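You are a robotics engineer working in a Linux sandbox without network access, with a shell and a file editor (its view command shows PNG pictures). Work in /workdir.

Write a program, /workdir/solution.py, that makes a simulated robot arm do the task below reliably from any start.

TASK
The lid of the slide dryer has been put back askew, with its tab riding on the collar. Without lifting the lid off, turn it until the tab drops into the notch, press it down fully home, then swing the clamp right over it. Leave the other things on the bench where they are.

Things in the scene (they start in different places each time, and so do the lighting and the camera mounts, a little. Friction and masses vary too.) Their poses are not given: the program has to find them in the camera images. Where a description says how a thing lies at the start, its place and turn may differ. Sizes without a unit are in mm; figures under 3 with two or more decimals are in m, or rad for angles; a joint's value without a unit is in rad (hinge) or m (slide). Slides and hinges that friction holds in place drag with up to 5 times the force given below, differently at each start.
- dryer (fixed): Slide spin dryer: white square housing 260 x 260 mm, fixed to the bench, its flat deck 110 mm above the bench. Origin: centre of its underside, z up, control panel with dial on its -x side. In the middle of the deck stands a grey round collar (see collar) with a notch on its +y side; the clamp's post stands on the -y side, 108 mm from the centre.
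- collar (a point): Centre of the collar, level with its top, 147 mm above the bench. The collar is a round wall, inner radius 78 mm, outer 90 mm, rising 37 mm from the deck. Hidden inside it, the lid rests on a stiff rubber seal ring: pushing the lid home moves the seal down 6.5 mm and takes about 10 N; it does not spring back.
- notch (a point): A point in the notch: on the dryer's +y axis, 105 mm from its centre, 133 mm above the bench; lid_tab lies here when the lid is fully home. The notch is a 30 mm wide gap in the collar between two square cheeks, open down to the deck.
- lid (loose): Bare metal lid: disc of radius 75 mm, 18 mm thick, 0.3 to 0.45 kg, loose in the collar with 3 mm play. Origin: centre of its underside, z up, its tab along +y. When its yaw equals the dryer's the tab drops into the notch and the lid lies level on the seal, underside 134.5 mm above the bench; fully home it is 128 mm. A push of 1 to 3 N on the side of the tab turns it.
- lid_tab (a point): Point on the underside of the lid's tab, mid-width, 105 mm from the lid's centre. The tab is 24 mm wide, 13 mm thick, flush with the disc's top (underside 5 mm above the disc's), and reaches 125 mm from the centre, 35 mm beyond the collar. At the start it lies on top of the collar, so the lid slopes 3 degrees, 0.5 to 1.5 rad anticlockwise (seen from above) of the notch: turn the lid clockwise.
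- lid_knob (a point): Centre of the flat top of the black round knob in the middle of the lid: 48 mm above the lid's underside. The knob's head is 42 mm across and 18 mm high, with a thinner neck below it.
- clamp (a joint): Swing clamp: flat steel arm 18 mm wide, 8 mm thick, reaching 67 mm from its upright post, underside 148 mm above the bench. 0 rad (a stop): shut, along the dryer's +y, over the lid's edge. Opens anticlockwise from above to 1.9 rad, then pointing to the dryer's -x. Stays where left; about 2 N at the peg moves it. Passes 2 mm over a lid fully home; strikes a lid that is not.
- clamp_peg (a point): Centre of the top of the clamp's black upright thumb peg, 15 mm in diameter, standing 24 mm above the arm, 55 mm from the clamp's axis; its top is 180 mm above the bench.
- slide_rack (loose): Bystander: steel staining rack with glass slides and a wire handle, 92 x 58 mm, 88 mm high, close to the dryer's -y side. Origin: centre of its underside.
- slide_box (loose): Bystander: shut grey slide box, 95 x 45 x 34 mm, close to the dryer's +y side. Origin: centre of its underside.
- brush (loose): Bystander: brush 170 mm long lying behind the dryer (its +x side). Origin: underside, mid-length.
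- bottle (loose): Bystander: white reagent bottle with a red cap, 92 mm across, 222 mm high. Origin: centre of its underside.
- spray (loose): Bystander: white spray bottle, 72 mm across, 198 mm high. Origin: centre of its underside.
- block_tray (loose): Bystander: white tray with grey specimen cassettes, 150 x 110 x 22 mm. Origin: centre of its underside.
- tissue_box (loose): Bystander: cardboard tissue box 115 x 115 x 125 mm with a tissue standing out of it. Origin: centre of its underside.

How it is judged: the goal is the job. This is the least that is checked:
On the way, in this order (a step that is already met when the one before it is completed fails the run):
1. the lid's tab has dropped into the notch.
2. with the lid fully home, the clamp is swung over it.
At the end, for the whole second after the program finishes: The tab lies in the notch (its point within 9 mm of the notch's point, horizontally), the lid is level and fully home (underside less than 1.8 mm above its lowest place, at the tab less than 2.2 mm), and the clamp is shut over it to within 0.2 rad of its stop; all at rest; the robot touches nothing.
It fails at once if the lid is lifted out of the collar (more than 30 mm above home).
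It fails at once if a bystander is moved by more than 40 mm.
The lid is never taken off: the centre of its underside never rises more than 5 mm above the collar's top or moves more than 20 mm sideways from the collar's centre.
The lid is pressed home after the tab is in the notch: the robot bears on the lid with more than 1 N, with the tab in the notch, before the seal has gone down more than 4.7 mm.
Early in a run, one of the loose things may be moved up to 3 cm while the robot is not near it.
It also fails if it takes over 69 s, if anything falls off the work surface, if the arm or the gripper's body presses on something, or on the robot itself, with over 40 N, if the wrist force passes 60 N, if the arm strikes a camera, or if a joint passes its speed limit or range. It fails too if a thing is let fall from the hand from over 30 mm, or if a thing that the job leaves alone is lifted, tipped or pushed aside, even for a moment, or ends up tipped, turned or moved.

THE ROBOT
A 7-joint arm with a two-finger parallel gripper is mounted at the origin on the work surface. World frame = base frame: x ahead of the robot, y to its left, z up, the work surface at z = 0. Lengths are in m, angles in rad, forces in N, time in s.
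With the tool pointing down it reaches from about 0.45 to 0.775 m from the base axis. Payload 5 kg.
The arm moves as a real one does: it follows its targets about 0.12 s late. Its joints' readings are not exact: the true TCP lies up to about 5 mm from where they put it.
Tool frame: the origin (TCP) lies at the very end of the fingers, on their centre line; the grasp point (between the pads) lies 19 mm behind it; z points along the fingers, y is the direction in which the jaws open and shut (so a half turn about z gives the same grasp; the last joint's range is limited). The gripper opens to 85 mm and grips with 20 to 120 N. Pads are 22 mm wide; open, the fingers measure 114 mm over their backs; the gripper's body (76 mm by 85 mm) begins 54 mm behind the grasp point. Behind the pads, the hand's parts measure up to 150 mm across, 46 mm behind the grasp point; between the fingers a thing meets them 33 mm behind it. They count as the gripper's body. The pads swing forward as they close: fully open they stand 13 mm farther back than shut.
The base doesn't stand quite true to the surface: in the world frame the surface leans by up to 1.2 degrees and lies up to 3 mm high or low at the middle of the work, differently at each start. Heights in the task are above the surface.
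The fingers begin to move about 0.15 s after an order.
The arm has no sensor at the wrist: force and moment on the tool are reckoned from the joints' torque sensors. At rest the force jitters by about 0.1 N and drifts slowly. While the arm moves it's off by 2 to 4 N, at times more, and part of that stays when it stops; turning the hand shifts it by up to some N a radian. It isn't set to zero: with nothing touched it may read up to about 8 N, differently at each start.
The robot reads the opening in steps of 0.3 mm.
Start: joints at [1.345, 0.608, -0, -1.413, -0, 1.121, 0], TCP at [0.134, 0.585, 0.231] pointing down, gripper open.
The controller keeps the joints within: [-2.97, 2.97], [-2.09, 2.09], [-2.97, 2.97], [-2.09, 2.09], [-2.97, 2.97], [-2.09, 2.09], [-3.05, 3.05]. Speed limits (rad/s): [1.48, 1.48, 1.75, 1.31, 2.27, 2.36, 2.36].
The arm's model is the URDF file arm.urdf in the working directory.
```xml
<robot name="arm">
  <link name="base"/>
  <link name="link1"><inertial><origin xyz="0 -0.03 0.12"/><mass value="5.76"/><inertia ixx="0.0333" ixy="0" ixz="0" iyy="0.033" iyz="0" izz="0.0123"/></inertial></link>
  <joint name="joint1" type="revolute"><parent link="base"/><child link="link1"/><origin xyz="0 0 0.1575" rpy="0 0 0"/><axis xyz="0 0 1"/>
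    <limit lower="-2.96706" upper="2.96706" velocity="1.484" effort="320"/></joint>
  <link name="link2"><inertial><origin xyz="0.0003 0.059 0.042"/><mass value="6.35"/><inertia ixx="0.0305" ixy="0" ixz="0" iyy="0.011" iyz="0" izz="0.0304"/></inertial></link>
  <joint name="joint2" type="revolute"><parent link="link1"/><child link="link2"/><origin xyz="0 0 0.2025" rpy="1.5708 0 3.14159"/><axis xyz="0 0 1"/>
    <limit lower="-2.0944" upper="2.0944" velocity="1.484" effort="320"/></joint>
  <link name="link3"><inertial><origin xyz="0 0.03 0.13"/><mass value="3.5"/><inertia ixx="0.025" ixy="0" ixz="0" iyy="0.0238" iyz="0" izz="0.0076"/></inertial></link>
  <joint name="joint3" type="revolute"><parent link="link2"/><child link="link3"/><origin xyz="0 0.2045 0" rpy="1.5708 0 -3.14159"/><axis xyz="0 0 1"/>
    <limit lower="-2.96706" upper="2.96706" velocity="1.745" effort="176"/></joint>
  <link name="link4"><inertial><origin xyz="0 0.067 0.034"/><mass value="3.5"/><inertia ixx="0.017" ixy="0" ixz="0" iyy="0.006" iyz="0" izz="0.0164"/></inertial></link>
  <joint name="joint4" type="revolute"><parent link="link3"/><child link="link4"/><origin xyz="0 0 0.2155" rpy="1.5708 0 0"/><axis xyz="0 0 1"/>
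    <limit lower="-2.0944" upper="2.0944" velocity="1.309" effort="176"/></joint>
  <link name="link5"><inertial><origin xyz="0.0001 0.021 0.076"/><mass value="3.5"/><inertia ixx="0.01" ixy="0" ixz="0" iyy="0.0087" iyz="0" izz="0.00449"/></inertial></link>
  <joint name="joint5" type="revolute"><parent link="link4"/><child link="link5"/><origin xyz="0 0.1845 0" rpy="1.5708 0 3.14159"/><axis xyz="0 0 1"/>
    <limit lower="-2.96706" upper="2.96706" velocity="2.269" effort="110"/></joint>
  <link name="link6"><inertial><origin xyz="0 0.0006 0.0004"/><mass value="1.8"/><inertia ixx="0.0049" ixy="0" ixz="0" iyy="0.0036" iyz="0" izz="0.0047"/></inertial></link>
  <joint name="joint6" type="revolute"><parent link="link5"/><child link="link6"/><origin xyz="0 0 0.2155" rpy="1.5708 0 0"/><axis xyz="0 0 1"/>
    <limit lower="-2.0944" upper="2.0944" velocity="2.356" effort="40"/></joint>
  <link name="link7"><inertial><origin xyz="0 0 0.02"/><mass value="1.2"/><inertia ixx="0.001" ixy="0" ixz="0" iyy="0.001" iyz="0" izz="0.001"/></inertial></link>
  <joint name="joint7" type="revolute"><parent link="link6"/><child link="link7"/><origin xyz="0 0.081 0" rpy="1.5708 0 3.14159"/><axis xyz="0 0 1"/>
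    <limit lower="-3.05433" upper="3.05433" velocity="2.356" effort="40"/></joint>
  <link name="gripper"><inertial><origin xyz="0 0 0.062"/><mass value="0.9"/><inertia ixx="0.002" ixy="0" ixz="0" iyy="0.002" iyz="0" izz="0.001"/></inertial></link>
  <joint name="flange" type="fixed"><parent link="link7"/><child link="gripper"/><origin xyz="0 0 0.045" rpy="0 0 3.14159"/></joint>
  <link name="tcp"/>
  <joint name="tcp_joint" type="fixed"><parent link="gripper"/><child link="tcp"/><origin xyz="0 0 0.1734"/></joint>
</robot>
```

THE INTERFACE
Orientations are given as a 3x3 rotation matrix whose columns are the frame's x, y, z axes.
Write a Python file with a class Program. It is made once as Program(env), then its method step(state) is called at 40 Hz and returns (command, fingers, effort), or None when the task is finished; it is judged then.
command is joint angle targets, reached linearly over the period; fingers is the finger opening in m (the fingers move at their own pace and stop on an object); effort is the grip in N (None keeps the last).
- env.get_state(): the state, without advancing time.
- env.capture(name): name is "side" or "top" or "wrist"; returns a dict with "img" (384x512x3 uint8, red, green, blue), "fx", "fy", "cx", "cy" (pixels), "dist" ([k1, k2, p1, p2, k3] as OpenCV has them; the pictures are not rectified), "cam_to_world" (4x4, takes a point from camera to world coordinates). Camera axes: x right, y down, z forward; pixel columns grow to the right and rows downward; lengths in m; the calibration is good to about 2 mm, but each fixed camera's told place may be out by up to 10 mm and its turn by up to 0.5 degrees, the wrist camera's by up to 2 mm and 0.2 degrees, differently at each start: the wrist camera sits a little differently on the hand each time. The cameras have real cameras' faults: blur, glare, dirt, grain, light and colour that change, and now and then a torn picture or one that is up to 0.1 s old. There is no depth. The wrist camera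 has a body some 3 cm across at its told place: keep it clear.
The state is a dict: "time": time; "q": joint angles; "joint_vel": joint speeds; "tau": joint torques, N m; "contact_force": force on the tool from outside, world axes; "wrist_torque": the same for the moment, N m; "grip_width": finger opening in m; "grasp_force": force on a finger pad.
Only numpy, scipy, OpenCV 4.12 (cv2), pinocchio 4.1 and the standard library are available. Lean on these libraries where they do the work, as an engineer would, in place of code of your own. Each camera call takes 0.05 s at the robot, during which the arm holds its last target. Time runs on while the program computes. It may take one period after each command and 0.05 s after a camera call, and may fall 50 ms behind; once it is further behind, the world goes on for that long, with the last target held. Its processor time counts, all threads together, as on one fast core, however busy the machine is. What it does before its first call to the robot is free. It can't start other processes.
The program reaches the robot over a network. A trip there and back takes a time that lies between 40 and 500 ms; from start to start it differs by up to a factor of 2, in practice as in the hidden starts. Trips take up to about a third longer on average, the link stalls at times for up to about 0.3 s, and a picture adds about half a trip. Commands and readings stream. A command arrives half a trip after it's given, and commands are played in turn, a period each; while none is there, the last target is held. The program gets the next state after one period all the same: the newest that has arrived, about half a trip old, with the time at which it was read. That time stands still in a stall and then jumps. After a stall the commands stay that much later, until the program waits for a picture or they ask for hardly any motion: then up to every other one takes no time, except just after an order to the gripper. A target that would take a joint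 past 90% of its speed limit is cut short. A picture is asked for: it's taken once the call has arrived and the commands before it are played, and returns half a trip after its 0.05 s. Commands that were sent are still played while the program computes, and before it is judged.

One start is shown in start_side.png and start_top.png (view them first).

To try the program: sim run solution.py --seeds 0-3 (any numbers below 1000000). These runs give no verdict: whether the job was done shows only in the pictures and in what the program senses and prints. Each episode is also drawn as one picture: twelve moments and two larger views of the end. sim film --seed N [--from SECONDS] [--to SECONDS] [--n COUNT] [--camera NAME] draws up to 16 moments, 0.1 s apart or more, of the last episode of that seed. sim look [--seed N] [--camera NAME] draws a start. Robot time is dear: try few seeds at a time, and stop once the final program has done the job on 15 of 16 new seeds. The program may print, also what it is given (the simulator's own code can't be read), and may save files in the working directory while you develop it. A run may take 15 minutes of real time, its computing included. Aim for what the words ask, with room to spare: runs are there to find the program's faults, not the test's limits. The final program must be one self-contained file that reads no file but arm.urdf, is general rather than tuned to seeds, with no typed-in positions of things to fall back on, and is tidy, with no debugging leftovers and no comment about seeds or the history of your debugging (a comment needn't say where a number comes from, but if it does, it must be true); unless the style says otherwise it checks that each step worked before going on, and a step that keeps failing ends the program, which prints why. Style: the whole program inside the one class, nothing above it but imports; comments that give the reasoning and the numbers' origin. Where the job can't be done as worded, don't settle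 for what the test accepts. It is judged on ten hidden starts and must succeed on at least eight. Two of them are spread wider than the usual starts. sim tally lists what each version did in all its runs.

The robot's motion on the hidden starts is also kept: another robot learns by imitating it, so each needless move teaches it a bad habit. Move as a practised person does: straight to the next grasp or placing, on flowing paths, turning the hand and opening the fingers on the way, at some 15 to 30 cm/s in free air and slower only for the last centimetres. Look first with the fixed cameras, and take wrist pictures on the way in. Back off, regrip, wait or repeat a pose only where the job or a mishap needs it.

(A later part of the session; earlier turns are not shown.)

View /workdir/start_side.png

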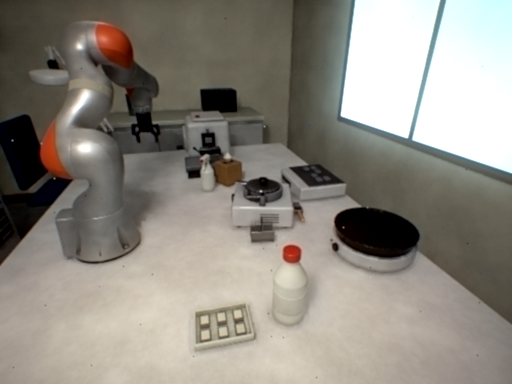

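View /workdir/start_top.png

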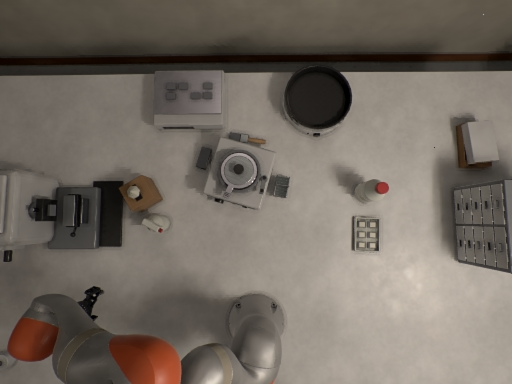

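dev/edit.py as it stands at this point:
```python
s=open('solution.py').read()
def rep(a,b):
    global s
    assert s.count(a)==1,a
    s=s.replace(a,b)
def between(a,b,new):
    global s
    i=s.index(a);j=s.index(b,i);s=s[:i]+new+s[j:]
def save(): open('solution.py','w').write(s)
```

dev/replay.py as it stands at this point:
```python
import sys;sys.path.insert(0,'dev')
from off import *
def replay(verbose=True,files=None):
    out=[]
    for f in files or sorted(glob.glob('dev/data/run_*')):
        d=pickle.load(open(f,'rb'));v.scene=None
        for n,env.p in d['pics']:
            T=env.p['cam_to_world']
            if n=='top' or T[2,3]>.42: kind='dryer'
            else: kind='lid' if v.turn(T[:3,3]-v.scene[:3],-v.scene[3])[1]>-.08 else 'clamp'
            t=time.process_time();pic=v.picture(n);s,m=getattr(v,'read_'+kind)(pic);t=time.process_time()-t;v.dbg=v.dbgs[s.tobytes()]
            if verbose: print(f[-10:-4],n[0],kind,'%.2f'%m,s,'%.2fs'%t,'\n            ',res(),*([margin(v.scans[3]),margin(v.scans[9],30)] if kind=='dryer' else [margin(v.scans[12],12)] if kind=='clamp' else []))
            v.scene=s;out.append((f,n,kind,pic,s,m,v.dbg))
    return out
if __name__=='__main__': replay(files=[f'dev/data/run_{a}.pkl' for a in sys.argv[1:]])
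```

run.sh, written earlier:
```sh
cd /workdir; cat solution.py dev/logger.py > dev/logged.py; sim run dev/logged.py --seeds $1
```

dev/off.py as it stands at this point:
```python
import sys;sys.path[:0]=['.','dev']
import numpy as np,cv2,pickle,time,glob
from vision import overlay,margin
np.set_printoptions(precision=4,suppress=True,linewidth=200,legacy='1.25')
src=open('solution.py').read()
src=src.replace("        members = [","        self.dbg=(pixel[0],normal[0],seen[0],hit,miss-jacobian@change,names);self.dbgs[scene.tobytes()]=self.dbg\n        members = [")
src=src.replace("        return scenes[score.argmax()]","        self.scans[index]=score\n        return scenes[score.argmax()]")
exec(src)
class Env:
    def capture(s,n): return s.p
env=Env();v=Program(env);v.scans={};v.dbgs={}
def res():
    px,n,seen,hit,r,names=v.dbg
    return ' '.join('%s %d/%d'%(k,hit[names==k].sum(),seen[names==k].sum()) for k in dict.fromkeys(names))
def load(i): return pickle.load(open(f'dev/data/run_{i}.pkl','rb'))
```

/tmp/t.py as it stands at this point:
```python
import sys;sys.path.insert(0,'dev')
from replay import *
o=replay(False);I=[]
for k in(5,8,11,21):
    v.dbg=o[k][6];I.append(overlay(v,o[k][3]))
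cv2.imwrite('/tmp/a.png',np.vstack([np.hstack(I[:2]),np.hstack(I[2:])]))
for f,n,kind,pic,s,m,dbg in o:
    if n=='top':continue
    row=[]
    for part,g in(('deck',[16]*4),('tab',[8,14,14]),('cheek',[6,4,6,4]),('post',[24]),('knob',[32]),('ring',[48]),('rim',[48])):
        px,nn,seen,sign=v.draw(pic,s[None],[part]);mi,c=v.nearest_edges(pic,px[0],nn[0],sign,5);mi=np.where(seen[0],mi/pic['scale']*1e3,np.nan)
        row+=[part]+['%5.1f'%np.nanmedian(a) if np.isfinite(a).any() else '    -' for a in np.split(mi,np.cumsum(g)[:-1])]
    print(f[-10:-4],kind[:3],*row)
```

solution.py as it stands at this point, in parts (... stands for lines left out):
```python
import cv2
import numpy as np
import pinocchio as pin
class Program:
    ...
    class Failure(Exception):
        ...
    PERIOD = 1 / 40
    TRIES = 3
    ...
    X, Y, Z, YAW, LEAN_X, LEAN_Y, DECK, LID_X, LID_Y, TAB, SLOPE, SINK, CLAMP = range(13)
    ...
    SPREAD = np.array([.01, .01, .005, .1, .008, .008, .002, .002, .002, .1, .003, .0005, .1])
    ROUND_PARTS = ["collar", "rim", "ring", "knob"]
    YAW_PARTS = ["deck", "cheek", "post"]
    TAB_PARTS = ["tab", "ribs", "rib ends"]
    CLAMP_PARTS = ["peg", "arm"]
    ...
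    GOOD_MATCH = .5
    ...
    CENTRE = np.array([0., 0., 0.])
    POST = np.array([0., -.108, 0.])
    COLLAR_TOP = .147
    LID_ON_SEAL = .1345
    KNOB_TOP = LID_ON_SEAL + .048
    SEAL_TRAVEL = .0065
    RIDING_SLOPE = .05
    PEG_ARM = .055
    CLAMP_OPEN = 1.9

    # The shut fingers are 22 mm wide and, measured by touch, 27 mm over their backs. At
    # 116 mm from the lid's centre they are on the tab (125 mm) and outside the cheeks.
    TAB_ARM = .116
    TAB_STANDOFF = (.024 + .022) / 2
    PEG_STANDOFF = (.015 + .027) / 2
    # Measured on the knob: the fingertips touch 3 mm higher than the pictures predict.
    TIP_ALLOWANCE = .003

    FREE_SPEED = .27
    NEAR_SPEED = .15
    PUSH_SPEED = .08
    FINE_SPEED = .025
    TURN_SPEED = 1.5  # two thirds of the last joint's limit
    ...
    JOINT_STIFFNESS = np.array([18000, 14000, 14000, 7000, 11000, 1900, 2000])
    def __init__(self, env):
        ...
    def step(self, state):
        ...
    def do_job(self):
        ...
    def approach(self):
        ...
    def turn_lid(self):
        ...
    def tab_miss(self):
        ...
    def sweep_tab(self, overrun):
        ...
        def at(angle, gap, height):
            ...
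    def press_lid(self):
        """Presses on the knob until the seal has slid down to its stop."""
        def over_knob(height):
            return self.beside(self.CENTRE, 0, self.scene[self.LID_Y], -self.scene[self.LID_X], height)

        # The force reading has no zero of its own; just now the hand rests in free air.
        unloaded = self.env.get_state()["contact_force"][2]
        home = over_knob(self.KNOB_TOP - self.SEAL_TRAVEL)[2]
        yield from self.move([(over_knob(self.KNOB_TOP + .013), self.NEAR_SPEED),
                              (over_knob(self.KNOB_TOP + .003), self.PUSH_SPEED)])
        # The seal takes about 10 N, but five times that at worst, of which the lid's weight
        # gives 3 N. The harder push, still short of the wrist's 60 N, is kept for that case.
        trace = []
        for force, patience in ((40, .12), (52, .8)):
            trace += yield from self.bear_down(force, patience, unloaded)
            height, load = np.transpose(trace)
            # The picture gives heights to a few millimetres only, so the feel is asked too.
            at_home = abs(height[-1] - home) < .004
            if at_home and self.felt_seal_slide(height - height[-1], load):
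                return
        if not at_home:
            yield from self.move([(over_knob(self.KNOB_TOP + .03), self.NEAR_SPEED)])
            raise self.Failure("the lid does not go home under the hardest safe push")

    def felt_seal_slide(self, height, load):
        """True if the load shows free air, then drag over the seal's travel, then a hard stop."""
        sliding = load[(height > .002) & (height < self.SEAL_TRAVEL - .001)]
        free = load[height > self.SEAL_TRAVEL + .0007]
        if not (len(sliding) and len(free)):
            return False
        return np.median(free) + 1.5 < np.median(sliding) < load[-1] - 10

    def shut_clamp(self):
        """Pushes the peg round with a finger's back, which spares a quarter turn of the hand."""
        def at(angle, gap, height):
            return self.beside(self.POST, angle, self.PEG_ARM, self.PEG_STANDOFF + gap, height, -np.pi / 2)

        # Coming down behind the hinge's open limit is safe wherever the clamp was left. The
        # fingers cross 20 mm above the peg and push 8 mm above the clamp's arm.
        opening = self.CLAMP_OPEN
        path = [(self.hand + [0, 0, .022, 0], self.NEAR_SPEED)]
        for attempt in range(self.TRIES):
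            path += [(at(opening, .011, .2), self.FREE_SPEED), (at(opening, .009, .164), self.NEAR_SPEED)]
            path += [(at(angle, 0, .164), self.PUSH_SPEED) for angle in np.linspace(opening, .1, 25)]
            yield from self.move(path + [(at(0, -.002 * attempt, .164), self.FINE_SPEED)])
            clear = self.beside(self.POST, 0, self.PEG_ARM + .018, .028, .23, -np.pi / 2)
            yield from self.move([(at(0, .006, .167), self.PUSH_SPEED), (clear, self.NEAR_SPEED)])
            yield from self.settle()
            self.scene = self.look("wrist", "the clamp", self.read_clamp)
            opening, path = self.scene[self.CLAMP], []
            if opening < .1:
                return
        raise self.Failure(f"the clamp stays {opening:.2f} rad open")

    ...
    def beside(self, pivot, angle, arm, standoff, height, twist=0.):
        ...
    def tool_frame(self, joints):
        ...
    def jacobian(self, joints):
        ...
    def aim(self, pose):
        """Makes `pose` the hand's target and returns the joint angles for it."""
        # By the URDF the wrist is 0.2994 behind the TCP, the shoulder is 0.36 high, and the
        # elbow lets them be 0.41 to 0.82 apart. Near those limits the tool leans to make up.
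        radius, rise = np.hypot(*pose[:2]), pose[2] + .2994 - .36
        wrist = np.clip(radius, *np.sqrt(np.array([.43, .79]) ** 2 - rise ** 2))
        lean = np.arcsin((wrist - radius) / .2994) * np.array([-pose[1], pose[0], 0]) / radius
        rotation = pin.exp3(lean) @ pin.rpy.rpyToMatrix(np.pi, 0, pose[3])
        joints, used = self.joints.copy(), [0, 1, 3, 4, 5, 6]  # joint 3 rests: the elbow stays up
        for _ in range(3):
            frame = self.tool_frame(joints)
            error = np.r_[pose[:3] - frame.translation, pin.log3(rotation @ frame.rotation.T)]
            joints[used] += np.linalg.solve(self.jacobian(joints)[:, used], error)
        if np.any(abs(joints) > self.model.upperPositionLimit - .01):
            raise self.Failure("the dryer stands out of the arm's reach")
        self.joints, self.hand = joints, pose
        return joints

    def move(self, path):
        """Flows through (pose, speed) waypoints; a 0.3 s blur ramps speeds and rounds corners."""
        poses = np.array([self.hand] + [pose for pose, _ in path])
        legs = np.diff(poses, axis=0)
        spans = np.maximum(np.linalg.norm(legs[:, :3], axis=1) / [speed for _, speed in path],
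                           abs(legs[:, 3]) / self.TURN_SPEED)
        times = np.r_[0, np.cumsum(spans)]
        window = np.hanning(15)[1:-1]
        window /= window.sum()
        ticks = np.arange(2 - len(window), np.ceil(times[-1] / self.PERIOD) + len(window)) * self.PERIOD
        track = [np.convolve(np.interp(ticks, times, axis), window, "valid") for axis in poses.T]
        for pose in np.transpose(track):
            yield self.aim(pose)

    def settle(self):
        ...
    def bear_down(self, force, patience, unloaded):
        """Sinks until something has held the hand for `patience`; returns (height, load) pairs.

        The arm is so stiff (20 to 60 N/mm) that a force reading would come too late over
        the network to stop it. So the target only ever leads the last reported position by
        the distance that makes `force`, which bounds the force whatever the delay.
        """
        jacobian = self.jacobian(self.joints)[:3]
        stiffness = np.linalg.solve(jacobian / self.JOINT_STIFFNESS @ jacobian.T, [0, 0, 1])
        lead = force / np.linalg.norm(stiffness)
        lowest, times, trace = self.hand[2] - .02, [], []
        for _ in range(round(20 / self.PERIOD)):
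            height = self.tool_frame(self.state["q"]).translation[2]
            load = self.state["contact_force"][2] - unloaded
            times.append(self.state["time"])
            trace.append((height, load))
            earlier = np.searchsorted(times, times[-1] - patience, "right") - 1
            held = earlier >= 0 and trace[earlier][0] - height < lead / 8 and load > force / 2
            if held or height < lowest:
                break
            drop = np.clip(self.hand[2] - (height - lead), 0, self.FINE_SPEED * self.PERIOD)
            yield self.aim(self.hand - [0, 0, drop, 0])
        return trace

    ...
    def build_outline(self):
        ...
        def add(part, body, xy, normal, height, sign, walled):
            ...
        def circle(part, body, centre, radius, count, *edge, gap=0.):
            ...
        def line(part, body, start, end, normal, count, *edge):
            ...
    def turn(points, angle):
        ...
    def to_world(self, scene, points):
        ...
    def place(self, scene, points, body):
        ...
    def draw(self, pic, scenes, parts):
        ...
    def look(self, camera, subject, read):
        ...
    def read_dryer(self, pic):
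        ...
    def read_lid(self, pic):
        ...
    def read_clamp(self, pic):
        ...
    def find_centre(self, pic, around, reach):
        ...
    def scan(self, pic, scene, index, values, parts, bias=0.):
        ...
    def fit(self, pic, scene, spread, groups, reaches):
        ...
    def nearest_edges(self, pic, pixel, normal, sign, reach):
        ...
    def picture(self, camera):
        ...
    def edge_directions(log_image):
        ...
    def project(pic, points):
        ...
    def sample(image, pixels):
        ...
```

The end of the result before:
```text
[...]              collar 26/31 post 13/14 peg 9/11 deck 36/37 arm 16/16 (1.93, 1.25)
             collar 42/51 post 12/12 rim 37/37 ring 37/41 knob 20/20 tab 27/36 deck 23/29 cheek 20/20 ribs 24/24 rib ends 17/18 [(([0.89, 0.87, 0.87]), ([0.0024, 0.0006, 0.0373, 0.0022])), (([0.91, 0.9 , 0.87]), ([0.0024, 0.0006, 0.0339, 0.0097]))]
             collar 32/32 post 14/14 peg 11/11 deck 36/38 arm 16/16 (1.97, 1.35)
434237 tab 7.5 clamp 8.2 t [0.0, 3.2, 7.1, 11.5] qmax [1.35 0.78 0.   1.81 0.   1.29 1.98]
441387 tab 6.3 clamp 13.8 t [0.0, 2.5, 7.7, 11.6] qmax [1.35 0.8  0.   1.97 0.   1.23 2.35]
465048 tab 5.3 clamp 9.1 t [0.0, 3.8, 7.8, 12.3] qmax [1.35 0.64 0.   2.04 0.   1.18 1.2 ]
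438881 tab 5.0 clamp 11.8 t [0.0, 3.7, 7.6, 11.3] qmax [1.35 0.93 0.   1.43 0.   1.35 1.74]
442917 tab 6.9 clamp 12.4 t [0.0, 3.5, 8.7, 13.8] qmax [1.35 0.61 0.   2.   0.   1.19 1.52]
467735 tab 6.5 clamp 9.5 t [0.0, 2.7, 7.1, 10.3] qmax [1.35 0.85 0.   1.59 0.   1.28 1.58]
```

```bash
cd /workdir; PYTHONPATH=dev python3 - <<'E'
from edit import *
between('        home = over_knob','    def shut_clamp','''        home = self.KNOB_TOP - self.SEAL_TRAVEL
        # The picture gives heights to about 2 mm, so down to 4.5 mm above home only the
        # yielding seal can resist. The rest of the way is done by feel.
        yield from self.move([(over_knob(self.KNOB_TOP + .013), self.NEAR_SPEED),
                              (over_knob(self.KNOB_TOP + .004), self.PUSH_SPEED),
                              (over_knob(home + .0045), self.FINE_SPEED)])
        # The seal takes about 10 N, but five times that at worst, of which the lid's weight
        # gives 3 N. The harder push, still short of the wrist's 60 N, is kept for that case.
        for force, patience, tolerance in ((40, .12, .003), (52, .8, .0045)):
            heights, loads = yield from self.bear_down(force, patience, unloaded)
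            # At the stop the load jumps above the seal's drag; a stiff seal gives no such jump.
            sliding = loads[heights < heights[-1] + .003]
            if abs(heights[-1] - over_knob(home)[2]) < tolerance and loads[-1] > sliding.min() + 10:
                return
        yield from self.move([(over_knob(self.KNOB_TOP + .03), self.NEAR_SPEED)])
        raise self.Failure("the lid does not go home under the hardest safe push")

''')
between('        # The seal takes about 10 N','        yield from self.move([(over_knob(self.KNOB_TOP + .03)','''        heights, loads = yield from self.bear_down(40, .12, unloaded)
        # At its stop the load jumps above the drag of the last 2 mm; a stiff seal gives no jump.
        drag = loads[heights < heights[-1] + .002].min()
        if abs(heights[-1] - over_knob(home)[2]) < .003 and loads[-1] > drag + 10:
            return
        # The seal takes about 10 N, but five times that at worst, of which the lid's weight
        # gives 3 N. This push overcomes that and is still short of the wrist's 60 N.
        heights, _ = yield from self.bear_down(52, .8, unloaded)
        if abs(heights[-1] - over_knob(home)[2]) < .0045:
            return
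''')
rep("        return trace\n","        return np.transpose(trace)\n")
rep("returns (height, load) pairs.","returns heights and loads.")
rep("touch 3 mm higher than the pictures predict.\n    TIP_ALLOWANCE = .003","touch 3 to 5 mm higher than the pictures predict.\n    TIP_ALLOWANCE = .004")
rep('''        rotation = pin.exp3(lean) @ pin.rpy.rpyToMatrix(np.pi, 0, pose[3])''','''        # A pusher need not face exactly right, so the heading yields to the last joint's range.
        bearing = np.arctan2(pose[1], pose[0])
        heading = np.clip(pose[3], bearing - 2.95, bearing + 2.95)
        rotation = pin.exp3(lean) @ pin.rpy.rpyToMatrix(np.pi, 0, heading)''')
save()
E
cat > dev/kin.py <<'E'
import sys;sys.path.insert(0,'.')
import numpy as np,itertools
from solution import Program
np.set_printoptions(precision=2,suppress=True)
class E:
    def get_state(s): return {'contact_force':np.zeros(3)}
class P(Program):
    def look(s,c,sub,r):
        sc=s.true.copy()
        if sub!='the dryer': sc[9]=sc[10]=0
        return sc
    def bear_down(s,*a):
        yield s.joints
        return np.array([.1805,.18]),np.array([0,20])
lim=np.array([1.48,1.48,1.75,1.31,2.27,2.36,2.36]);W=[]
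for x,y,yaw,tab in itertools.product((.45,.5,.6,.7,.74),(-.3,0,.3),(-.8,0,.8),(.5,1.5)):
    p=P(E());p.true=np.zeros(13);p.true[[0,1,3,9,10]]=x,y,yaw,tab,.05;p.state={'q':np.array([1.345,.608,0,-1.413,0,1.121,0])}
    try: Q=np.array([p.state['q']]+list(p.job))
    except Exception as e: print(x,y,yaw,tab,e);continue
    s=(abs(np.diff(Q,axis=0))*40/lim);W.append(s.max())
    if s.max()>.8: print(x,y,yaw,tab,s.max(0),s.max(1).argmax(),len(Q))
print(max(W),len(W))
E
python3 dev/kin.py
cat solution.py dev/logger.py > dev/faults.py; cat >> dev/faults.py <<'E'
_L=Program
class Program(_L):
    n=0;m=0
    def sweep_tab(s,overrun):
        s.n+=1;return (yield from super().sweep_tab(-.0075 if s.n==1 else overrun))
    def bear_down(s,f,*a):
        h,l=yield from super().bear_down(f,*a);return (h+.01,l) if f<45 else (h,l)
    def beside(s,pivot,angle,*a):
        if pivot is s.POST and not s.m: angle=max(angle,.3)
        return super().beside(pivot,angle,*a)
    def read_clamp(s,p): s.m=1;return super().read_clamp(p)
E
sim run dev/faults.py --seeds 24-25
```

```text
0.5 -0.3 0.8 0.5 [0.37 0.43 0.   0.89 0.   0.27 0.62] 388 517
0.5 -0.3 0.8 1.5 [0.31 0.43 0.   0.89 0.   0.24 0.62] 470 599
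0.6 -0.3 0.8 0.5 [0.32 0.71 0.   1.55 0.   0.42 0.62] 389 519
0.6 -0.3 0.8 1.5 [0.3  0.71 0.   1.55 0.   0.42 0.62] 471 601
0.6 0.3 -0.8 0.5 [0.26 0.54 0.   0.94 0.   0.28 0.62] 213 433
0.6 0.3 -0.8 1.5 [0.29 0.54 0.   0.94 0.   0.26 0.62] 262 482
0.7 -0.3 0.8 0.5 [0.3  0.45 0.   1.07 0.   0.4  0.61] 378 524
0.7 -0.3 0.8 1.5 [0.29 0.45 0.   1.07 0.   0.4  0.61] 460 606
0.7 0 0.8 0.5 [0.31 0.49 0.   1.06 0.   0.28 0.62] 344 473
0.7 0 0.8 1.5 [0.3  0.49 0.   1.06 0.   0.28 0.62] 424 553
0.7 0.3 -0.8 0.5 [0.25 0.53 0.   1.14 0.   0.37 0.62] 305 448
0.7 0.3 -0.8 1.5 [0.27 0.53 0.   1.14 0.   0.37 0.62] 353 496
0.74 -0.3 -0.8 0.5 [0.29 0.46 0.   1.01 0.   0.3  0.62] 377 518
0.74 -0.3 -0.8 1.5 [0.29 0.46 0.   1.01 0.   0.27 0.62] 435 576
0.74 -0.3 0.8 0.5 [0.29 0.44 0.   1.17 0.   0.44 0.61] 311 526
0.74 -0.3 0.8 1.5 [0.29 0.44 0.   1.17 0.   0.44 0.61] 394 609
0.74 0 -0.8 0.5 [0.28 0.47 0.   0.89 0.   0.31 0.63] 335 478
0.74 0 -0.8 1.5 [0.29 0.47 0.   0.89 0.   0.26 0.63] 387 530
0.74 0 0.8 0.5 [0.3  0.44 0.   0.97 0.   0.27 0.62] 338 477
0.74 0 0.8 1.5 [0.29 0.44 0.   0.97 0.   0.27 0.62] 418 557
0.74 0.3 -0.8 0.5 [0.24 0.71 0.   1.56 0.   0.42 0.62] 312 455
0.74 0.3 -0.8 1.5 [0.27 0.71 0.   1.56 0.   0.42 0.62] 358 501
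0.74 0.3 0 0.5 [0.26 0.44 0.   0.98 0.   0.3  0.62] 302 443
0.74 0.3 0 1.5 [0.28 0.44 0.   0.98 0.   0.27 0.62] 364 505
0.74 0.3 0.8 0.5 [0.28 0.27 0.   0.8  0.   0.28 0.62] 228 443
0.74 0.3 0.8 1.5 [0.28 0.27 0.   0.8  0.   0.28 0.62] 303 518
1.5590405300662022 90
seed 24: stopped at 10.42 s: the program stopped with an error, or used up its computing time (10.42 s, 0.08 s of it while the program computed)
  peaks (forces smoothed over 0.04 s; joint_speed as a share of its limit): {'wrist_N': 28.16, 'joint_speed': 0.38}
  printed:
    Traceback (most recent call last):
      File "/workdir/dev/faults.py", line 548, in step
        r=super().step(st)
      File "/workdir/dev/faults.py", line 76, in step
        return next(self.job), 0., 60.  # the fingers shut on the way in and stay shut
               ~~~~^^^^^^^^^^
      File "/workdir/dev/faults.py", line 93, in do_job
        yield from self.press_lid()
      File "/workdir/dev/faults.py", line 537, in press_lid
        def press_lid(s,*a): s.phase=2; return (yield from super().press_lid(*a))
                                                ^^^^^^^^^^^^^^^^^^^^^^^^^^^^^^^^
      File "/workdir/dev/faults.py", line 155, in press_lid
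        heights, loads = yield from self.bear_down(40, .12, unloaded)
                         ^^^^^^^^^^^^^^^^^^^^^^^^^^^^^^^^^^^^^^^^^^^^
      File "/workdir/dev/faults.py", line 563, in bear_down
        h,l=yield from super().bear_down(f,*a);return (h+.01,l) if f<45 else (h,l)
            ^^^^^^^^^^^^^^^^^^^^^^^^^^^^^^^^^^
      File "/workdir/dev/faults.py", line 544, in bear_down
        t=s.state['time'];tr=yield from super().bear_down(f,*a);D,L=np.transpose(tr);h=D-D[-1]
                                                                ^^^
    ValueError: too many values to unpack (expected 2)
    0.0 top the dryer [0.67 1.   0.78] [ 0.4899  0.0605 -0.0065  0.006   0.0012  0.0017 -0.0015 -0.0004 -0.0001  0.5755  0.0501  0.      0.    ]
    id 429907
    2.9 wrist the dryer [0.89 0.86 0.94] [ 0.5024  0.0506 -0.0022  0.0079  0.0112  0.0189 -0.0005 -0.0003 -0.0004  0.5919  0.0496  0.0003  0.    ]
    6.5 wrist the lid [0.92 0.85 0.94] [ 0.5022  0.0494 -0.0014  0.0167  0.0149  0.0212 -0.0011  0.0027  0.0009  0.0553  0.0019  0.0004  0.    ]
seed 25: stopped at 14.77 s: the program stopped with an error, or used up its computing time (14.77 s, 0.07 s of it while the program computed)
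  peaks (forces smoothed over 0.04 s; joint_speed as a share of its limit): {'wrist_N': 24.48, 'joint_speed': 0.37}
  printed:
    Traceback (most recent call last):
      File "/workdir/dev/faults.py", line 548, in step
        r=super().step(st)
      File "/workdir/dev/faults.py", line 76, in step
        return next(self.job), 0., 60.  # the fingers shut on the way in and stay shut
               ~~~~^^^^^^^^^^
      File "/workdir/dev/faults.py", line 93, in do_job
        yield from self.press_lid()
      File "/workdir/dev/faults.py", line 537, in press_lid
        def press_lid(s,*a): s.phase=2; return (yield from super().press_lid(*a))
                                                ^^^^^^^^^^^^^^^^^^^^^^^^^^^^^^^^
      File "/workdir/dev/faults.py", line 155, in press_lid
        heights, loads = yield from self.bear_down(40, .12, unloaded)
                         ^^^^^^^^^^^^^^^^^^^^^^^^^^^^^^^^^^^^^^^^^^^^
      File "/workdir/dev/faults.py", line 563, in bear_down
        h,l=yield from super().bear_down(f,*a);return (h+.01,l) if f<45 else (h,l)
            ^^^^^^^^^^^^^^^^^^^^^^^^^^^^^^^^^^
      File "/workdir/dev/faults.py", line 544, in bear_down
        t=s.state['time'];tr=yield from super().bear_down(f,*a);D,L=np.transpose(tr);h=D-D[-1]
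                                                                ^^^
    ValueError: too many values to unpack (expected 2)
    0.0 top the dryer [0.64 0.98 1.  ] [ 0.5718 -0.147  -0.0066 -0.12   -0.0002 -0.0012 -0.0024  0.0003  0.0002  1.283   0.05    0.      0.    ]
    id 455725
    4.0 wrist the dryer [0.9  0.9  0.95] [ 0.582  -0.1471  0.0004 -0.1267 -0.0134 -0.003   0.0001  0.0002 -0.0004  1.2877  0.0483  0.0005  0.    ]
    8.6 wrist the lid [0.91 0.77 0.95] [ 0.5821 -0.1459 -0.     -0.1272 -0.0137 -0.0048 -0.0013  0.0025  0.0008  0.0834  0.0541  0.0004  0.    ]
    11.7 wrist the lid [0.9  0.87 0.92] [ 0.582  -0.1458  0.0001 -0.1262 -0.0116 -0.0039 -0.0016  0.0027  0.0006  0.0218  0.0042  0.0005  0.    ]
seed 24 drawn, picture: /workdir/pics/film_17_24.png
seed 25 drawn, picture: /workdir/pics/film_17_25.png
2 run
```

```bash
cd /workdir; PYTHONPATH=dev python3 - <<'E'
from edit import *
rep('''        for pose in np.transpose(track):
            yield self.aim(pose)
''','''        # Near full stretch the elbow would race, so steps are split to keep to 75% of the limits.
        largest_step = .75 * self.model.velocityLimit * self.PERIOD
        for pose in np.transpose(track):
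            before, after = self.joints, self.aim(pose)
            steps = int(np.max(abs(after - before) / largest_step)) + 1
            yield from np.linspace(before, after, steps + 1)[1:]
''')
save()
E
sed -i 's/D,L=np.transpose(tr)/D,L=tr/; s/-\.179)/-.180)/' dev/logger.py; sed -n '/^_L=Program/,$p' dev/faults.py > dev/inject.py; cat solution.py dev/logger.py dev/inject.py > dev/faults.py; python3 dev/kin.py; sim run dev/faults.py --seeds 24;  sim run dev/faults.py --seeds 42
```

```text
0.7484727659670086 90
seed 24: ran (19.2 s, 0.08 s of it while the program computed)
  peaks (forces smoothed over 0.04 s; joint_speed as a share of its limit): {'wrist_N': 48.01, 'joint_speed': 0.65}
  printed:
    0.0 top the dryer [0.67 1.   0.78] [ 0.4899  0.0605 -0.0065  0.006   0.0012  0.0017 -0.0015 -0.0004 -0.0001  0.5755  0.0501  0.      0.    ]
    id 429907
    2.9 wrist the dryer [0.89 0.86 0.94] [ 0.5024  0.0506 -0.0022  0.0079  0.0112  0.0189 -0.0005 -0.0003 -0.0004  0.5919  0.0496  0.0003  0.    ]
    6.5 wrist the lid [0.92 0.85 0.94] [ 0.5022  0.0494 -0.0014  0.0167  0.0149  0.0212 -0.0011  0.0027  0.0009  0.0553  0.0019  0.0004  0.    ]
      press 40 2.5s home err 0.6 free 0.5 slide 4.8 end 28.2
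      press 52 1.1s home err 0.4 free -99.0 slide -99.0 end 48.9
    15.0 wrist the clamp [0.88 0.63] [ 0.5028  0.0467 -0.0026  0.0151  0.0169  0.0194  0.0008  0.0027  0.0009  0.0553  0.0019  0.0004  0.2793]
    17.5 wrist the clamp [0.89 0.56] [ 0.5027  0.0463 -0.0022  0.0137  0.0185  0.0191  0.0007  0.0027  0.0009  0.0553  0.0019  0.0004  0.0086]
    Done: the lid is home and the clamp is shut.
seed 24 drawn, picture: /workdir/pics/film_18_24.png
1 run
seed 42: ran (22.92 s, 0.06 s of it while the program computed)
  peaks (forces smoothed over 0.04 s; joint_speed as a share of its limit): {'wrist_N': 48.82, 'joint_speed': 0.63}
  printed:
    0.0 top the dryer [0.87 0.96 1.  ] [ 0.6594 -0.0658 -0.0021  0.1921  0.0008 -0.0029 -0.0006 -0.0007 -0.      1.2934  0.05    0.      0.    ]
    id 439024
    3.9 wrist the dryer [0.87 0.9  0.88] [ 0.6577 -0.061   0.0016  0.2021  0.0002  0.0078 -0.0002  0.     -0.0008  1.2857  0.0483  0.0004  0.    ]
    8.5 wrist the lid [0.95 0.83 0.91] [ 0.6573 -0.0611  0.001   0.2022  0.003   0.0077 -0.0011  0.0024  0.0011  0.0718  0.0533  0.0004  0.    ]
    11.6 wrist the lid [0.96 0.7  0.91] [ 0.6572 -0.0611  0.0011  0.2001  0.0053  0.0097 -0.0012  0.0026  0.0008  0.0193  0.005   0.0004  0.    ]
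      press 40 1.4s home err -0.2 free 2.0 slide 4.6 end 25.1
      press 52 1.0s home err -0.6 free -99.0 slide -99.0 end 50.1
    18.7 wrist the clamp [0.9  0.89] [ 0.6588 -0.06   -0.0014  0.1997  0.0076  0.0081  0.0014  0.0026  0.0008  0.0193  0.005   0.0004  0.3117]
    21.2 wrist the clamp [0.96 0.78] [ 0.6582 -0.061  -0.0003  0.2047  0.0086  0.0065  0.0004  0.0026  0.0008  0.0193  0.005   0.0004 -0.0083]
    Done: the lid is home and the clamp is shut.
seed 42 drawn, picture: /workdir/pics/film_19_42.png
1 run
```

```bash
cd /workdir; sed -n 80,190p solution.py; awk 'length>112' solution.py; sim run solution.py --seeds 1000-1007
```

```text
            print(f"Stopped: {reason}.")
        return None

    # ------------------------------------------------------------------ the job

    def do_job(self):
        self.joints = np.array(self.state["q"])
        start = self.tool_frame(self.joints)
        self.hand = np.r_[start.translation, np.arctan2(start.rotation[1, 0], start.rotation[0, 0])]
        self.scene = self.look("top", "the dryer", self.read_dryer)
        yield from self.approach()
        self.scene = self.look("wrist", "the dryer", self.read_dryer)
        yield from self.turn_lid()
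        yield from self.press_lid()
        yield from self.shut_clamp()

    def approach(self):
        """Swings round the base to above where the push begins, with the whole lid in view."""
        view = self.beside(self.CENTRE, self.scene[self.TAB], self.TAB_ARM, .025, .32)
        share = np.linspace(0, 1, 25)[1:]
        ends = np.array([self.hand, view])
        radius = np.interp(share, (0, 1), np.hypot(ends[:, 0], ends[:, 1]))
        bearing = np.interp(share, (0, 1), np.arctan2(ends[:, 1], ends[:, 0]))
        height = np.interp(1 - (1 - share) ** 3, (0, 1), ends[:, 2])  # rises early, over the bottles
        heading = np.interp(share, (0, 1), ends[:, 3])
        path = np.c_[radius * np.cos(bearing), radius * np.sin(bearing), height, heading]
        yield from self.move([(pose, self.FREE_SPEED) for pose in path])
        yield from self.settle()

    def turn_lid(self):
        """Pushes the tab round to the notch; a picture on the way to the knob shows if it fell."""
        for attempt in range(self.TRIES):
            # A miss means the camera is out by more than the notch's 3 mm play: go farther.
            yield from self.sweep_tab(overrun=.002 * attempt)
            self.scene = self.look("wrist", "the lid", self.read_lid)
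            if self.scene[self.SLOPE] < self.RIDING_SLOPE / 2 and abs(self.tab_miss()) < .005:
                return
        raise self.Failure("the tab does not drop into the notch")

    def tab_miss(self):
        """How far anticlockwise of the notch's middle the tab crosses the collar."""
        return .085 * self.scene[self.TAB] - self.scene[self.LID_X]

    def sweep_tab(self, overrun):
        tab, side = self.scene[self.TAB], np.copysign(1, self.tab_miss())

        def at(angle, gap, height):
            return self.beside(self.CENTRE, angle, self.TAB_ARM, side * (self.TAB_STANDOFF + gap), height)

        # The riding tab's side spans 149 to 162 mm above the bench. Over the last centimetre
        # the fingers slow and sink, so their friction draws the tab down instead of holding it up.
        arc = np.linspace(tab, np.clip(tab, -.1, .1), 20)
        yield from self.move([(at(tab, .013, .18), self.FREE_SPEED),
                              (at(tab, .012, .149), self.NEAR_SPEED),
                              *[(at(angle, 0, .148), self.PUSH_SPEED) for angle in arc],
                              (at(0, -overrun, .142), self.FINE_SPEED)])
        # They part from the tab before they rise, or they would drag it up again.
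        yield from self.move([(at(0, .005, .144), self.PUSH_SPEED / 2),
                              (at(0, .005, .175), self.NEAR_SPEED),
                              (self.beside(self.CENTRE, 0, .03, .012, .22), self.FREE_SPEED)])
        yield from self.settle()

    def press_lid(self):
        """Presses on the knob until the seal has slid down to its stop."""
        def over_knob(height):
            return self.beside(self.CENTRE, 0, self.scene[self.LID_Y], -self.scene[self.LID_X], height)

        # The force reading has no zero of its own; just now the hand rests in free air.
        unloaded = self.env.get_state()["contact_force"][2]
        home = self.KNOB_TOP - self.SEAL_TRAVEL
        # The picture gives heights to about 2 mm, so down to 4.5 mm above home only the
        # yielding seal can resist. The rest of the way is done by feel.
        yield from self.move([(over_knob(self.KNOB_TOP + .013), self.NEAR_SPEED),
                              (over_knob(self.KNOB_TOP + .004), self.PUSH_SPEED),
                              (over_knob(home + .0045), self.FINE_SPEED)])
        heights, loads = yield from self.bear_down(40, .12, unloaded)
        # At its stop the load jumps above the drag of the last 2 mm; a stiff seal gives no jump.
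        drag = loads[heights < heights[-1] + .002].min()
        if abs(heights[-1] - over_knob(home)[2]) < .003 and loads[-1] > drag + 10:
            return
        # The seal takes about 10 N, but five times that at worst, of which the lid's weight
        # gives 3 N. This push overcomes that and is still short of the wrist's 60 N.
        heights, _ = yield from self.bear_down(52, .8, unloaded)
        if abs(heights[-1] - over_knob(home)[2]) < .0045:
            return
        yield from self.move([(over_knob(self.KNOB_TOP + .03), self.NEAR_SPEED)])
        raise self.Failure("the lid does not go home under the hardest safe push")

    def shut_clamp(self):
        """Pushes the peg round with a finger's back, which spares a quarter turn of the hand."""
        def at(angle, gap, height):
            return self.beside(self.POST, angle, self.PEG_ARM, self.PEG_STANDOFF + gap, height, -np.pi / 2)

        # Coming down behind the hinge's open limit is safe wherever the clamp was left. The
        # fingers cross 20 mm above the peg and push 8 mm above the clamp's arm.
        opening = self.CLAMP_OPEN
        path = [(self.hand + [0, 0, .022, 0], self.NEAR_SPEED)]
        for attempt in range(self.TRIES):
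            path += [(at(opening, .011, .2), self.FREE_SPEED), (at(opening, .009, .164), self.NEAR_SPEED)]
            path += [(at(angle, 0, .164), self.PUSH_SPEED) for angle in np.linspace(opening, .1, 25)]
            yield from self.move(path + [(at(0, -.002 * attempt, .164), self.FINE_SPEED)])
            clear = self.beside(self.POST, 0, self.PEG_ARM + .018, .028, .23, -np.pi / 2)
            yield from self.move([(at(0, .006, .167), self.PUSH_SPEED), (clear, self.NEAR_SPEED)])
            yield from self.settle()
            self.scene = self.look("wrist", "the clamp", self.read_clamp)
            opening, path = self.scene[self.CLAMP], []
            if opening < .1:
                return
        raise self.Failure(f"the clamp stays {opening:.2f} rad open")

    # ------------------------------------------------------------------ motion
seed 1000: ran (16.75 s, 0.07 s of it while the program computed)
  peaks (forces smoothed over 0.04 s; joint_speed as a share of its limit): {'wrist_N': 32.2, 'joint_speed': 0.64}
  printed:
    Done: the lid is home and the clamp is shut.
seed 1001: ran (16.35 s, 0.07 s of it while the program computed)
  peaks (forces smoothed over 0.04 s; joint_speed as a share of its limit): {'wrist_N': 32.79, 'joint_speed': 0.63}
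  printed:
    Done: the lid is home and the clamp is shut.
seed 1002: ran (16.93 s, 0.06 s of it while the program computed)
  peaks (forces smoothed over 0.04 s; joint_speed as a share of its limit): {'wrist_N': 31.66, 'joint_speed': 0.64}
  printed:
    Done: the lid is home and the clamp is shut.
seed 1003: ran (17.26 s, 0.07 s of it while the program computed)
  peaks (forces smoothed over 0.04 s; joint_speed as a share of its limit): {'wrist_N': 32.11, 'joint_speed': 0.62}
  printed:
    Done: the lid is home and the clamp is shut.
seed 1004: ran (16.79 s, 0.05 s of it while the program computed)
  peaks (forces smoothed over 0.04 s; joint_speed as a share of its limit): {'wrist_N': 31.68, 'joint_speed': 0.64}
  printed:
    Done: the lid is home and the clamp is shut.
seed 1005: ran (16.95 s, 0.07 s of it while the program computed)
  peaks (forces smoothed over 0.04 s; joint_speed as a share of its limit): {'wrist_N': 33.33, 'joint_speed': 0.64}
  printed:
    Stopped: the wrist camera cannot make out the clamp.
seed 1006: ran (16.05 s, 0.07 s of it while the program computed)
  peaks (forces smoothed over 0.04 s; joint_speed as a share of its limit): {'wrist_N': 30.56, 'joint_speed': 0.63}
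  printed:
    Done: the lid is home and the clamp is shut.
seed 1007: ran (15.87 s, 0.06 s of it while the program computed)
  peaks (forces smoothed over 0.04 s; joint_speed as a share of its limit): {'wrist_N': 33.36, 'joint_speed': 0.64}
  printed:
    Done: the lid is home and the clamp is shut.
seed 1000 drawn, picture: /workdir/pics/film_27_1000.png
seed 1001 drawn, picture: /workdir/pics/film_27_1001.png
seed 1002 drawn, picture: /workdir/pics/film_27_1002.png
seed 1003 drawn, picture: /workdir/pics/film_27_1003.png
seed 1004 drawn, picture: /workdir/pics/film_27_1004.png
seed 1005 drawn, picture: /workdir/pics/film_27_1005.png
seed 1006 drawn, picture: /workdir/pics/film_27_1006.png
seed 1007 drawn, picture: /workdir/pics/film_27_1007.png
8 run
```

```bash
cd /workdir; cat > dev/ends.py <<'E'
import cv2,numpy as np,sys
I=[cv2.resize(cv2.imread(f)[675:],None,fx=.68,fy=.68,interpolation=cv2.INTER_AREA) for f in sys.argv[1:]]
cv2.imwrite('/tmp/ends.png',np.vstack([np.hstack(I[i:i+2]) for i in range(0,len(I),2)]))
E
python3 dev/ends.py pics/film_27_100*.png; sh dev/run.sh 1005; id=$(ls -t dev/data | head -1 | tr -dc 0-9); cat > /tmp/t.py <<E
import sys;sys.path.insert(0,'dev')
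from replay import *
I=[]
for i in($id,429907,441387,434237):
    o=replay(False,[f'dev/data/run_{i}.pkl']);print(o[-1][5],res());I.append(overlay(v,o[-1][3]))
cv2.imwrite('/tmp/a.png',np.vstack([np.hstack(I[:2]),np.hstack(I[2:])]))
E
python3 /tmp/t.py
```

View /tmp/ends.png

View /tmp/a.png

```text
seed 1005: ran (16.95 s, 0.07 s of it while the program computed)
  peaks (forces smoothed over 0.04 s; joint_speed as a share of its limit): {'wrist_N': 33.33, 'joint_speed': 0.64}
  printed:
    0.0 top the dryer [0.74 1.   0.81] [ 0.5156  0.0489 -0.0053  0.1464  0.0004  0.0013 -0.002  -0.0003 -0.0001  0.9776  0.05    0.      0.    ]
    id 460602
    3.0 wrist the dryer [0.96 0.88 0.92] [ 0.5303  0.0606 -0.0017  0.1432 -0.002   0.0096 -0.0004 -0.0003 -0.0005  0.9954  0.0494  0.0001  0.    ]
    7.5 wrist the lid [0.94 0.78 0.88] [ 0.5296  0.0584 -0.0015  0.1464 -0.002   0.0124 -0.0006  0.0023  0.0015  0.0006  0.0048  0.0002  0.    ]
      press 40 2.3s home err -0.9 free -0.5 slide 4.7 end 29.2
    14.9 wrist the clamp [0.85 0.25] [ 0.5288  0.0573 -0.0031  0.1418  0.0032  0.0129  0.001   0.0023  0.0015  0.0006  0.0048  0.0002  0.8821]
    14.9 wrist the clamp [0.82 0.29] [ 0.5287  0.0573 -0.003   0.1419  0.0033  0.0129  0.0009  0.0023  0.0015  0.0006  0.0048  0.0002  0.8823]
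    14.9 wrist the clamp [0.86 0.32] [ 0.5289  0.0574 -0.0031  0.1412  0.0026  0.013   0.001   0.0023  0.0015  0.0006  0.0048  0.0002  0.8891]
    Stopped: the wrist camera cannot make out the clamp.
seed 1005 drawn, picture: /workdir/pics/film_28_1005.png
1 run
[0.8372093023255814, 0.39285714285714285] collar 29/33 post 13/15 peg 5/12 deck 30/38 arm 6/16
[0.8928571428571429, 0.5555555555555556] collar 27/32 post 13/15 peg 6/11 deck 35/37 arm 9/16
[0.963855421686747, 0.6296296296296297] collar 29/32 post 14/14 peg 10/11 deck 37/37 arm 7/16
[0.9146341463414634, 0.8148148148148148] collar 25/30 post 12/14 peg 8/11 deck 38/38 arm 14/16
```

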